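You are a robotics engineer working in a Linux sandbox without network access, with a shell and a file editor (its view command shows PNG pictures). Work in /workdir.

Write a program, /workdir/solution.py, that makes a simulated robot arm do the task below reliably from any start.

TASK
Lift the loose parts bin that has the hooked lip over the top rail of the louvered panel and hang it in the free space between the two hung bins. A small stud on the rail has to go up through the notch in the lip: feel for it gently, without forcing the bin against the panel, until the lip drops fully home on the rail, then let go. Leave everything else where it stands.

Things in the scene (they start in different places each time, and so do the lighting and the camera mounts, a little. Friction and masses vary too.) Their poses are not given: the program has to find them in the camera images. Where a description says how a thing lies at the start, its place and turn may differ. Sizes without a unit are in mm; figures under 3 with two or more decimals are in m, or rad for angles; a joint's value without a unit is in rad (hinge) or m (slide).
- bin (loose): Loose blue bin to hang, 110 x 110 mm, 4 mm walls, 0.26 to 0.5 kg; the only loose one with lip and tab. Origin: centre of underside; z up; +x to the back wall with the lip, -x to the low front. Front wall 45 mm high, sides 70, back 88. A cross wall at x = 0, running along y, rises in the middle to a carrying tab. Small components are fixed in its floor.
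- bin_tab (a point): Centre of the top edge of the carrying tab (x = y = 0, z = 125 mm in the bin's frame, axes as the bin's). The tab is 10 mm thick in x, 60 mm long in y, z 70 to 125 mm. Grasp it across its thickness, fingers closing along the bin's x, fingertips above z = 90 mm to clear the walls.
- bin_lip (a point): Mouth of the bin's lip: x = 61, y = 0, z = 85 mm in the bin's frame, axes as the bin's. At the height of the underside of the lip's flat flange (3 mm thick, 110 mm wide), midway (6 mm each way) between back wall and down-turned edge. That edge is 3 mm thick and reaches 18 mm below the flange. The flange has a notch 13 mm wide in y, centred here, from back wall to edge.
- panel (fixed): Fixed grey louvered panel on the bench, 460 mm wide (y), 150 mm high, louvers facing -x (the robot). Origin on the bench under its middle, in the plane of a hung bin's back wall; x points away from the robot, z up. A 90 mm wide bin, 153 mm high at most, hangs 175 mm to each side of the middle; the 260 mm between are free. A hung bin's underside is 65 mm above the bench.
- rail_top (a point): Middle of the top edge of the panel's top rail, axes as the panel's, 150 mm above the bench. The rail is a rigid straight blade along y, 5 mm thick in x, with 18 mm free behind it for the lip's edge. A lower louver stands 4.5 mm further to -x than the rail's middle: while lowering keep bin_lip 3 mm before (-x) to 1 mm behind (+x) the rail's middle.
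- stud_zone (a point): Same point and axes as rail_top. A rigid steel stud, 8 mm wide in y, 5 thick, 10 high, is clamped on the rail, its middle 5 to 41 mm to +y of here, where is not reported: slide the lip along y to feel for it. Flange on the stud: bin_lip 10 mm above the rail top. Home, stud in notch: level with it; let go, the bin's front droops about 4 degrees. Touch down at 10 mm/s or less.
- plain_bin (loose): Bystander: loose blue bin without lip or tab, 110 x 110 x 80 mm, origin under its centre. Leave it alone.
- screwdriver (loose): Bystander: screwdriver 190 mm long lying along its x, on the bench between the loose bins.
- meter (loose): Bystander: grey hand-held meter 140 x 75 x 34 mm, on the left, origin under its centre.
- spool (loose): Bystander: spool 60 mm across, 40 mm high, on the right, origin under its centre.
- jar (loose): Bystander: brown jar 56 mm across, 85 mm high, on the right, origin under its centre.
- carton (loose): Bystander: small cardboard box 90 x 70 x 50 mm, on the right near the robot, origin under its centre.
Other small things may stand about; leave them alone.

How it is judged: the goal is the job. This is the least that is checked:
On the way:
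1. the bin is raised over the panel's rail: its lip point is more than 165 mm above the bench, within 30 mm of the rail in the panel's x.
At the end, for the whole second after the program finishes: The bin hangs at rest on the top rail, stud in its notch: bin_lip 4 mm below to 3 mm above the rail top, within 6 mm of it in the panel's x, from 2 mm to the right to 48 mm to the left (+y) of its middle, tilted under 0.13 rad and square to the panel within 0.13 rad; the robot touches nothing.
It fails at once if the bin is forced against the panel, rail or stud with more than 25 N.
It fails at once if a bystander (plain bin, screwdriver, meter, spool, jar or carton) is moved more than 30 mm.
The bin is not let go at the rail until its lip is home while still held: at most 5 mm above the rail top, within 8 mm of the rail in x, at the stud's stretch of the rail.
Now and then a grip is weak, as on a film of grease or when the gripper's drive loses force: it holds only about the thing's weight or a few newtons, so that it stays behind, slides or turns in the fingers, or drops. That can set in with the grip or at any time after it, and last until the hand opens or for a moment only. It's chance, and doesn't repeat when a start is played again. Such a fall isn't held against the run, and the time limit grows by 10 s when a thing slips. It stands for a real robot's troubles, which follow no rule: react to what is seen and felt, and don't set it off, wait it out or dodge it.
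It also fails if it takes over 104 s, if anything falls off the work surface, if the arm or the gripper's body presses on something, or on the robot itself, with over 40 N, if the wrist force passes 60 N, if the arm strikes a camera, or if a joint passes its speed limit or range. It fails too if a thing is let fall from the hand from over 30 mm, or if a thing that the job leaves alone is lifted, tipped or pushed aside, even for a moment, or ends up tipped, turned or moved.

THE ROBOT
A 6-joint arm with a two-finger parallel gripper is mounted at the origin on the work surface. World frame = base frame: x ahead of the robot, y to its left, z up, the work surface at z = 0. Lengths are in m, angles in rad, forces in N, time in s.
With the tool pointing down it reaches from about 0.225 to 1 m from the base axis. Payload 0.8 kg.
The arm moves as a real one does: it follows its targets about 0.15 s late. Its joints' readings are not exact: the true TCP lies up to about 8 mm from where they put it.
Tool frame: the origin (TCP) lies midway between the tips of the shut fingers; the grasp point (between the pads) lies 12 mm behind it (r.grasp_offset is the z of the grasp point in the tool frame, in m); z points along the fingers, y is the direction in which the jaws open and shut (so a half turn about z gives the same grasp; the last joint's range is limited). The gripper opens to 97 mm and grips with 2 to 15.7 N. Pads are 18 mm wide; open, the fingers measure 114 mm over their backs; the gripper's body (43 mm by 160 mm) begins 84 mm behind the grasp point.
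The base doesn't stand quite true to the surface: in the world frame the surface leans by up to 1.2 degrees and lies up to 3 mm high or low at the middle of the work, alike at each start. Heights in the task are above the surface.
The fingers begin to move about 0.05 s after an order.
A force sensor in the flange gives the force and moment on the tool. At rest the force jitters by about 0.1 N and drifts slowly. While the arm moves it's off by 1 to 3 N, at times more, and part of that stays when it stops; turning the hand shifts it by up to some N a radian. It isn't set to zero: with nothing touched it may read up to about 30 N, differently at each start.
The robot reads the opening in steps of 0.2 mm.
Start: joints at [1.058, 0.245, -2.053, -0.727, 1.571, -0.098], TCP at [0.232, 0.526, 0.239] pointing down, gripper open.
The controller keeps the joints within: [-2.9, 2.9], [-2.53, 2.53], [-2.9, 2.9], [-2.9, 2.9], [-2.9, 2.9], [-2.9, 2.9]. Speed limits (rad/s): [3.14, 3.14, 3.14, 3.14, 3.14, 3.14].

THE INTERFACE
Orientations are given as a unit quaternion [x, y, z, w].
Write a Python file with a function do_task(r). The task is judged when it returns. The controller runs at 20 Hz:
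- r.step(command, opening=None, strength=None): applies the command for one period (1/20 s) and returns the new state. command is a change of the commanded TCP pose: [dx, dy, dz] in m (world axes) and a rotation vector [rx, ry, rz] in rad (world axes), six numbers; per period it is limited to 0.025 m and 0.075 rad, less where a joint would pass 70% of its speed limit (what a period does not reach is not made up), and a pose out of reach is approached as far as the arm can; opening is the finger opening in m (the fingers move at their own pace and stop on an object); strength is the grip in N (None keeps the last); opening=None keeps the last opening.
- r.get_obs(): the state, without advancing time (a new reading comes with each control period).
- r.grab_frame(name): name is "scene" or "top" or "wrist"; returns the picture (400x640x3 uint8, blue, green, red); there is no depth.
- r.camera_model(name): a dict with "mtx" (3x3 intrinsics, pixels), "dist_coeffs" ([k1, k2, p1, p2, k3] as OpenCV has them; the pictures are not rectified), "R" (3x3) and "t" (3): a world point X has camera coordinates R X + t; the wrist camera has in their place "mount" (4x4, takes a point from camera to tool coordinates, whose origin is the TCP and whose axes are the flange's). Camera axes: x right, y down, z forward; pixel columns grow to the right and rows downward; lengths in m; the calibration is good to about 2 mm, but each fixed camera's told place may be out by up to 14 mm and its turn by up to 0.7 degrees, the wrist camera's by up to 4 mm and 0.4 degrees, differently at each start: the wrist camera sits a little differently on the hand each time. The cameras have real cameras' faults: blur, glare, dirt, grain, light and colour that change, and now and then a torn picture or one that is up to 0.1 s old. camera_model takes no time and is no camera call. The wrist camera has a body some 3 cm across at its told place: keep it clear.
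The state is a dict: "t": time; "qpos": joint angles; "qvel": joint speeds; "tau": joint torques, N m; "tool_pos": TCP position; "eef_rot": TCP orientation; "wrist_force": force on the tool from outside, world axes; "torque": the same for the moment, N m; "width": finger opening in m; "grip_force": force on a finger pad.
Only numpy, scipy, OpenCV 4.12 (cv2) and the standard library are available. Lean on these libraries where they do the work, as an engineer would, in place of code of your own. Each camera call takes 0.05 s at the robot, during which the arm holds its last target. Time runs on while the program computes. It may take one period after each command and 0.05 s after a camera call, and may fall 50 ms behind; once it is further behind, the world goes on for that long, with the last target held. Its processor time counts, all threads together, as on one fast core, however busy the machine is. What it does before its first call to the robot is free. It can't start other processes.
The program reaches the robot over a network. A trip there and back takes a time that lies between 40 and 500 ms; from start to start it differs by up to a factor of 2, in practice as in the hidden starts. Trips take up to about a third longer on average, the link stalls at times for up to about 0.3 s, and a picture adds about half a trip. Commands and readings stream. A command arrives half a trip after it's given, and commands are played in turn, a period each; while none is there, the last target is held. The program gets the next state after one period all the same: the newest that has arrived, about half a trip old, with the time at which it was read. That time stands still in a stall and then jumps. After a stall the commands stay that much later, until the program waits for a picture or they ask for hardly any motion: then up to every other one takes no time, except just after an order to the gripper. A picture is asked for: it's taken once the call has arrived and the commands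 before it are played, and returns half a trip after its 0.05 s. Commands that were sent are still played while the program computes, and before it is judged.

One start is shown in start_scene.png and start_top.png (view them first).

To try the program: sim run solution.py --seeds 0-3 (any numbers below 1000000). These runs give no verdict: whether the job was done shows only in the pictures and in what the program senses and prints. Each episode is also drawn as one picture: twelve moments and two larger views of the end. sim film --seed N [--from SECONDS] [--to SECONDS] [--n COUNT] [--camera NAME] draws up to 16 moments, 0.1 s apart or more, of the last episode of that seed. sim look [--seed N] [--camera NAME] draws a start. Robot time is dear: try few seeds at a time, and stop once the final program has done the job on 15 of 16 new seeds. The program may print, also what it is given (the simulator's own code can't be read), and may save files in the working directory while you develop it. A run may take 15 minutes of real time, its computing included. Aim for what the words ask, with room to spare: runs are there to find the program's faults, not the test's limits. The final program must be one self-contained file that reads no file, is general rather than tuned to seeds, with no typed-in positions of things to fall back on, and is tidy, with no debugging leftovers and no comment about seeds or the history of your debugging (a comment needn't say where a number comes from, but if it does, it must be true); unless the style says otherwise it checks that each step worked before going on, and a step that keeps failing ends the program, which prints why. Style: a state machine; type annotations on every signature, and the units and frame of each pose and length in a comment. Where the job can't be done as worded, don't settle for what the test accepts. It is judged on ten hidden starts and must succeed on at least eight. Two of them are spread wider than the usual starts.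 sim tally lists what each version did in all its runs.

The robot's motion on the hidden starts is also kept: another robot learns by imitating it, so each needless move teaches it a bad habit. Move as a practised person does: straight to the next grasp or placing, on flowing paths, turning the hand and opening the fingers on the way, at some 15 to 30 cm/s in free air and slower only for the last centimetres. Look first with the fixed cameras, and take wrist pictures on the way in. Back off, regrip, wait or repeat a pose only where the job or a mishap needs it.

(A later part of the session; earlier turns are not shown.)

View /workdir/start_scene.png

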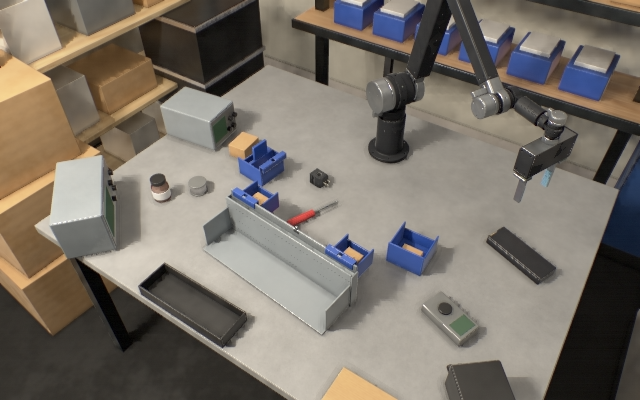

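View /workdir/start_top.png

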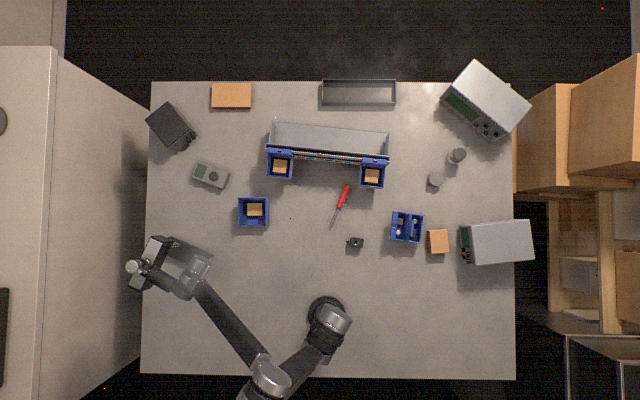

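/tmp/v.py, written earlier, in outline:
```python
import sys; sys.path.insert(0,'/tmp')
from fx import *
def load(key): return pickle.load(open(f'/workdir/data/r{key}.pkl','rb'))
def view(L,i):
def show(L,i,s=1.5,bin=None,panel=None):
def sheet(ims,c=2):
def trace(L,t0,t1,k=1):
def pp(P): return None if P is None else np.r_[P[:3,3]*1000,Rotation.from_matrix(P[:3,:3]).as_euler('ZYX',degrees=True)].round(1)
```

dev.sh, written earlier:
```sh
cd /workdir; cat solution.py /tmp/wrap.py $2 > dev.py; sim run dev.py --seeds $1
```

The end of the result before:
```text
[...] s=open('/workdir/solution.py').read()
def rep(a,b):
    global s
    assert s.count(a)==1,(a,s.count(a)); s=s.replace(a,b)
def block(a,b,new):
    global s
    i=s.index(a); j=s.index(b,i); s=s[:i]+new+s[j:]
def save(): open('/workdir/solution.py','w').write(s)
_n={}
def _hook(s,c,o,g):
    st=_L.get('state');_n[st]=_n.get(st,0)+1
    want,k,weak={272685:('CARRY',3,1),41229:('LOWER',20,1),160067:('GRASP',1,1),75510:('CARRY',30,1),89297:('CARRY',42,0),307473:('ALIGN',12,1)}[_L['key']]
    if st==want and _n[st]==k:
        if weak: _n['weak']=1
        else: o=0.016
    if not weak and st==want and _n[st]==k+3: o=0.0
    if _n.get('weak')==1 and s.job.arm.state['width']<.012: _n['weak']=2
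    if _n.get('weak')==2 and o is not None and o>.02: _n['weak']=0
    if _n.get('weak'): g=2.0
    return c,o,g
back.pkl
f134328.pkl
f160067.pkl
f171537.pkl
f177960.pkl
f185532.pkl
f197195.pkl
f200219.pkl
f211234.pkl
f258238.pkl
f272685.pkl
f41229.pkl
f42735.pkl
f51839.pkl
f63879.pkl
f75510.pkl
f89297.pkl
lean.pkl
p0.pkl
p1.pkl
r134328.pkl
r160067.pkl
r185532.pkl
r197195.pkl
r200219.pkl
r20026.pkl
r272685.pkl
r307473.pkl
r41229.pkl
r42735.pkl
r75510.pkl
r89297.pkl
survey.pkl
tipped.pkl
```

```bash
cd /workdir && sim film --seed 112 --from 8.5 --to 24 --n 4 --camera wrist; bash /tmp/dev.sh 112; cat /tmp/fx.py | head
```

```text
picture: /workdir/pics/part_2_112.png
seed 112: ran (41.89 s, 0.92 s of it while the program computed)
  peaks (forces smoothed over 0.04 s; joint_speed as a share of its limit): {'wrist_N': 6.38, 'joint_speed': 0.37}
  printed:
    key 114351
      0.0 s  LOCATE
      0.4 s  APPROACH
      2.5 s  GRASP
      4.0 s  CARRY
      6.9 s  ALIGN
      9.0 s  LOWER
     14.8 s  CHECK
     15.1 s  lip at x 3.3, y 17.6, 3.1 mm above the rail
     15.1 s  RELEASE
     16.9 s  the bin does not hang as it should
     16.9 s  RECOVER
     18.2 s  GRASP
     20.8 s  no firm grip on the tab (0.4 mm, 0.0 N)
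     20.8 s  RECOVER
     22.6 s  GRASP
     25.2 s  no firm grip on the tab (0.4 mm, 0.0 N)
     25.2 s  RECOVER
     27.1 s  GRASP
     29.4 s  no firm grip on the tab (0.4 mm, 0.0 N)
     29.4 s  RECOVER
     31.6 s  GRASP
     34.2 s  no firm grip on the tab (0.4 mm, 0.0 N)
     34.2 s  RECOVER
     36.0 s  GRASP
     38.6 s  no firm grip on the tab (0.4 mm, 0.0 N)
     38.6 s  RECOVER
    Stopped GRASP was tried 6 times and the bin does not hang
    shares [0.57, 0.51, 0.54, 0.36, 0.78, 0.78, 0.86, 0.59, 0.57, 0.57, 0.47, 0.59, 0.62, 0.61, 0.58, 0.58, 0.6, 0.59, 0.59, 0.59] stud [19.6, 18.6]
    railz [20.7, 18.3]
seed 112 drawn, picture: /workdir/pics/film_77_112.png
1 run
import sys; sys.path.insert(0,'/workdir')
import pickle,glob,time
from solution import *
cv2.setNumThreads(1)
np.set_printoptions(precision=3,suppress=True)
def draw(im,v,shape,pose,col,s,off=(0,0)):
    for b in shape:
        c=np.array(list(itertools.product(*b)));p=(v.project(apply(pose,c))-off+.5)*s-.5
        for i in range(8):
            for k in (1,2,4):
```

```bash
cd /workdir && python3 -c "
import sys;sys.path.insert(0,'/tmp')
from v import *
L=load(114351);events(L);trace(L,9,16,4)
sheet([show(L,i) for i in (2,3,4,5,6,7)])
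"
```

View /tmp/a.png

```text
find_panel 1 [664.8  38.6   0.   -9.    0.    0. ]
find_bin 1 [469.7 342.8   0.  -48.    0.    0. ]
fit_bin 2 0.57 [467.1 320.6  13.4 -48.9  -7.3  -1.6] tool in bin [   6.2   11.6  171.5   91.    -1.9 -172.7]
fit_bin 2 0.51 [464.8 312.9  35.3  41.3  -1.    0.1] tool in bin [ 26.1  20.  148.1   0.7   0.9 179.9]
fit_bin 2 0.54 [478.  306.2  14.8 130.4   0.    2.7] tool in bin [ 33.9  -9.3 169.7 -88.3  -2.8 179.9]
fit_bin 2 0.36 [ 497.8  341.8   36.  -139.     0.1   -0. ] tool in bin [  20.4  -19.9  147.9 -179.    -0.   180. ]
fit_bin 3 0.78 [539.7  55.1 120.9  -9.    1.3   0.8] tool in bin [  1.    9.5 109.7  90.    1.6 180. ]
find_rail 3 [644.8  18.9  20.7  -8.2  -0.7  -1. ]
fit_rail 3 [644.1  19.1  20.7  -9.6  -0.7  -0.9]
fit_bin 4 0.78 [569.4  53.8 133.   -9.6   1.3  -0.8] tool in bin [  0.6  10.  109.5  90.    1.6 180. ]
fit_rail 4 [645.6  18.6  18.3 -10.9  -0.8  -1. ]
fit_bin 5 0.86 [588.8  48.2  87.5 -10.9   1.2  -1.3] tool in bin [ -3.5  10.3 112.4  90.    1.2 180. ]
fit_bin 6 0.59 [576.4  59.5  79.3  -7.3   9.2   4.9] tool in bin [-21.1  21.  202.6  86.1   6.7 172. ]
fit_bin 7 0.57 [578.3  56.   81.5  -7.2   6.1   5.8] tool in bin [ -8.8  13.1 189.4  86.3   5.2 173.5]
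fit_bin 7 0.57 [578.3  56.1  81.5  -7.1   6.1   5.8] tool in bin [ -8.7  13.2 189.4  86.3   5.3 173.5]
fit_bin 8 0.47 [578.8  69.6  83.8  -7.6   3.7  14.1] tool in bin [-10.8  32.6 183.7  89.8  14.  176.3]
fit_bin 8 0.59 [584.8  59.9  97.   -7.4  -3.4   7.3] tool in bin [   4.4   17.8  172.4   89.6    7.2 -176.6]
fit_bin 9 0.62 [583.9  60.4  91.9  -7.3  -0.9   6.8] tool in bin [   3.6   21.1  176.9   90.3    6.7 -179. ]
fit_bin 9 0.61 [583.8  60.5  91.9  -7.2  -0.8   6.9] tool in bin [   3.4   21.3  176.9   90.3    6.8 -179.1]
fit_bin 10 0.58 [584.   59.4  93.1  -7.5  -1.4   6.3] tool in bin [   4.    20.4  175.7   90.3    6.1 -178.5]
fit_bin 10 0.58 [583.9  59.4  93.   -7.5  -1.3   6.2] tool in bin [   3.9   20.3  175.8   90.3    6.1 -178.6]
fit_bin 11 0.6 [583.6  59.8  91.9  -7.3  -0.8   6.6] tool in bin [   2.8   20.4  176.9   89.9    6.5 -179.1]
fit_bin 11 0.59 [583.6  59.8  91.9  -7.3  -0.8   6.6] tool in bin [   2.8   20.4  176.9   89.9    6.5 -179.1]
fit_bin 12 0.59 [584.1  60.   93.4  -7.4  -1.6   6.7] tool in bin [   4.2   20.5  175.4   90.2    6.5 -178.3]
fit_bin 12 0.59 [584.1  60.   93.4  -7.4  -1.6   6.7] tool in bin [   4.3   20.6  175.3   90.2    6.6 -178.3]
9.12 LOWER [-0.1 -0.2 -0.2] [-0.6 21.4 39. ] [ 8.4 -1.  -8.1] [ 0.25 -0.02  0.24] 10.1 15.5
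9.31 LOWER [-0.1 -0.1 -0.3] [-0.1 20.  37.1] [ 7.4 -0.9 -8. ] [0.24 0.01 0.22] 10.1 15.5
9.52 LOWER [ 0.1 -0.  -0.3] [-1.7 18.5 34.9] [ 7.7 -1.8 -8. ] [ 0.24 -0.01  0.22] 10.1 15.5
9.71 LOWER [ 0.1 -0.  -0.2] [-2.3 18.  33.5] [ 7.9 -1.7 -7.8] [ 0.2  -0.01  0.21] 10.1 15.5
9.92 LOWER [ 0.1 -0.  -0.2] [-2.3 18.1 32.2] [ 7.6 -1.6 -8.1] [ 0.23 -0.01  0.2 ] 10.1 15.5
10.12 LOWER [ 0.1 -0.  -0.3] [-2.  18.1 31.4] [ 7.6 -0.9 -7.8] [ 0.22 -0.02  0.23] 10.1 15.5
10.32 LOWER [ 0.1 -0.  -0.3] [-1.7 18.1 30.6] [ 7.7 -0.8 -7.5] [ 0.24 -0.01  0.24] 10.1 15.5
10.52 LOWER [ 0.  -0.  -0.3] [-1.2 18.1 29.7] [ 7.9 -0.7 -8.1] [ 0.24 -0.    0.22] 10.1 15.5
10.71 LOWER [-0.  -0.  -0.3] [-0.7 18.2 28.9] [ 7.9 -0.8 -8.4] [ 0.23 -0.01  0.22] 10.1 15.5
10.92 LOWER [ 0.  -0.  -0.3] [-0.9 18.1 27.5] [ 7.9 -0.7 -8.2] [ 0.25 -0.01  0.24] 10.1 15.5
11.12 LOWER [ 0.  -0.  -0.3] [-1.  18.1 26.3] [ 8.2 -1.  -7.9] [ 0.23 -0.01  0.21] 10.1 15.5
11.32 LOWER [ 0.  -0.  -0.3] [-1.  18.1 25.3] [ 8.3 -0.7 -8. ] [ 0.23 -0.01  0.23] 10.1 15.5
11.52 LOWER [ 0.  -0.  -0.3] [-0.9 18.1 24.3] [ 7.8 -1.2 -8.1] [0.24 0.01 0.22] 10.1 15.5
11.72 LOWER [ 0.  -0.  -0.3] [-0.9 18.1 23.1] [ 7.6 -1.1 -8.1] [0.22 0.01 0.22] 10.1 15.5
11.91 LOWER [ 0.  -0.  -0.3] [-0.9 18.1 22. ] [ 8.3 -1.3 -7.7] [ 0.22 -0.03  0.22] 10.1 15.5
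12.11 LOWER [ 0.  -0.  -0.3] [-0.9 18.1 20.9] [ 8.3 -1.2 -7.6] [ 0.23 -0.    0.24] 10.1 15.5
12.32 LOWER [ 0.  -0.  -0.3] [-0.9 18.1 19.8] [ 7.8 -1.  -8.4] [ 0.25 -0.01  0.2 ] 10.1 15.5
12.52 LOWER [ 0.  -0.  -0.3] [-0.9 18.1 18.7] [ 7.4 -1.3 -8.2] [ 0.23 -0.01  0.22] 10.1 15.5
12.72 LOWER [ 0.  -0.  -0.3] [-0.9 18.1 17.6] [ 7.9 -1.5 -8.1] [0.23 0.01 0.21] 10.1 15.5
12.93 LOWER [ 0.  -0.  -0.3] [-0.9 18.1 16.5] [ 7.7 -1.3 -8.4] [ 0.26 -0.    0.21] 10.1 15.5
13.12 LOWER [ 0.  -0.  -0.3] [-0.9 18.1 15.5] [ 8.2 -1.6 -8.1] [ 0.24 -0.    0.21] 10.1 15.5
13.32 LOWER [ 0.  -0.  -0.3] [-0.9 18.1 14.3] [ 8.  -1.6 -8.1] [ 0.24 -0.01  0.23] 10.1 15.5
13.52 LOWER [ 0.  -0.  -0.3] [-0.9 18.1 13.2] [ 8.2 -1.5 -8.6] [0.24 0.   0.24] 10.1 15.5
13.71 LOWER [ 0.  -0.  -0.3] [-0.9 18.1 12.1] [ 7.5 -1.6 -8. ] [0.21 0.   0.21] 10.1 15.5
13.92 LOWER [ 0.  -0.  -0.3] [-0.9 18.2 11. ] [ 7.5 -1.4 -7.3] [ 0.22 -0.01  0.2 ] 10.1 15.5
14.11 LOWER [-0.  -0.  -0.3] [-0.7 18.3 10.1] [ 8.3 -2.  -6.2] [ 0.19 -0.03  0.23] 9.8 15.4
14.29 LOWER [-0.  -0.  -0.3] [-0.6 18.3  9.3] [ 8.6 -1.2 -5.7] [ 0.17 -0.06  0.24] 9.8 15.5
14.52 LOWER [ 0.  -0.  -0.3] [-0.5 18.3  8.3] [ 7.4 -1.  -5.2] [ 0.16 -0.05  0.2 ] 9.8 15.7
14.72 LOWER [-0.3  0.4  1.6] [-0.5 18.3  7.4] [ 7.1 -1.3 -3.9] [ 0.12 -0.09  0.21] 9.8 15.8
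15.24 RELEASE [0. 0. 0.] [ 3.2 17.6 -0.1] [ 8.6 -1.4 -4.2] [ 0.06 -0.4   0.22] 9.8 15.9
15.44 RELEASE [-0.   0.   0.2] [ 1.5 17.3 -1.5] [ 7.4 -1.1 -5.9] [0.21 0.15 0.22] 25.9 0.4
15.65 RELEASE [-0.   0.   5.4] [ 1.5 17.3 -1.5] [ 8.  -1.4 -5.2] [ 0.18 -0.    0.21] 43.6 0.0
15.83 RELEASE [-0.1  0.   7.5] [-0.9 16.8 -1. ] [ 8.5 -1.  -6.9] [0.18 0.01 0.22] 44.0 0.0
```

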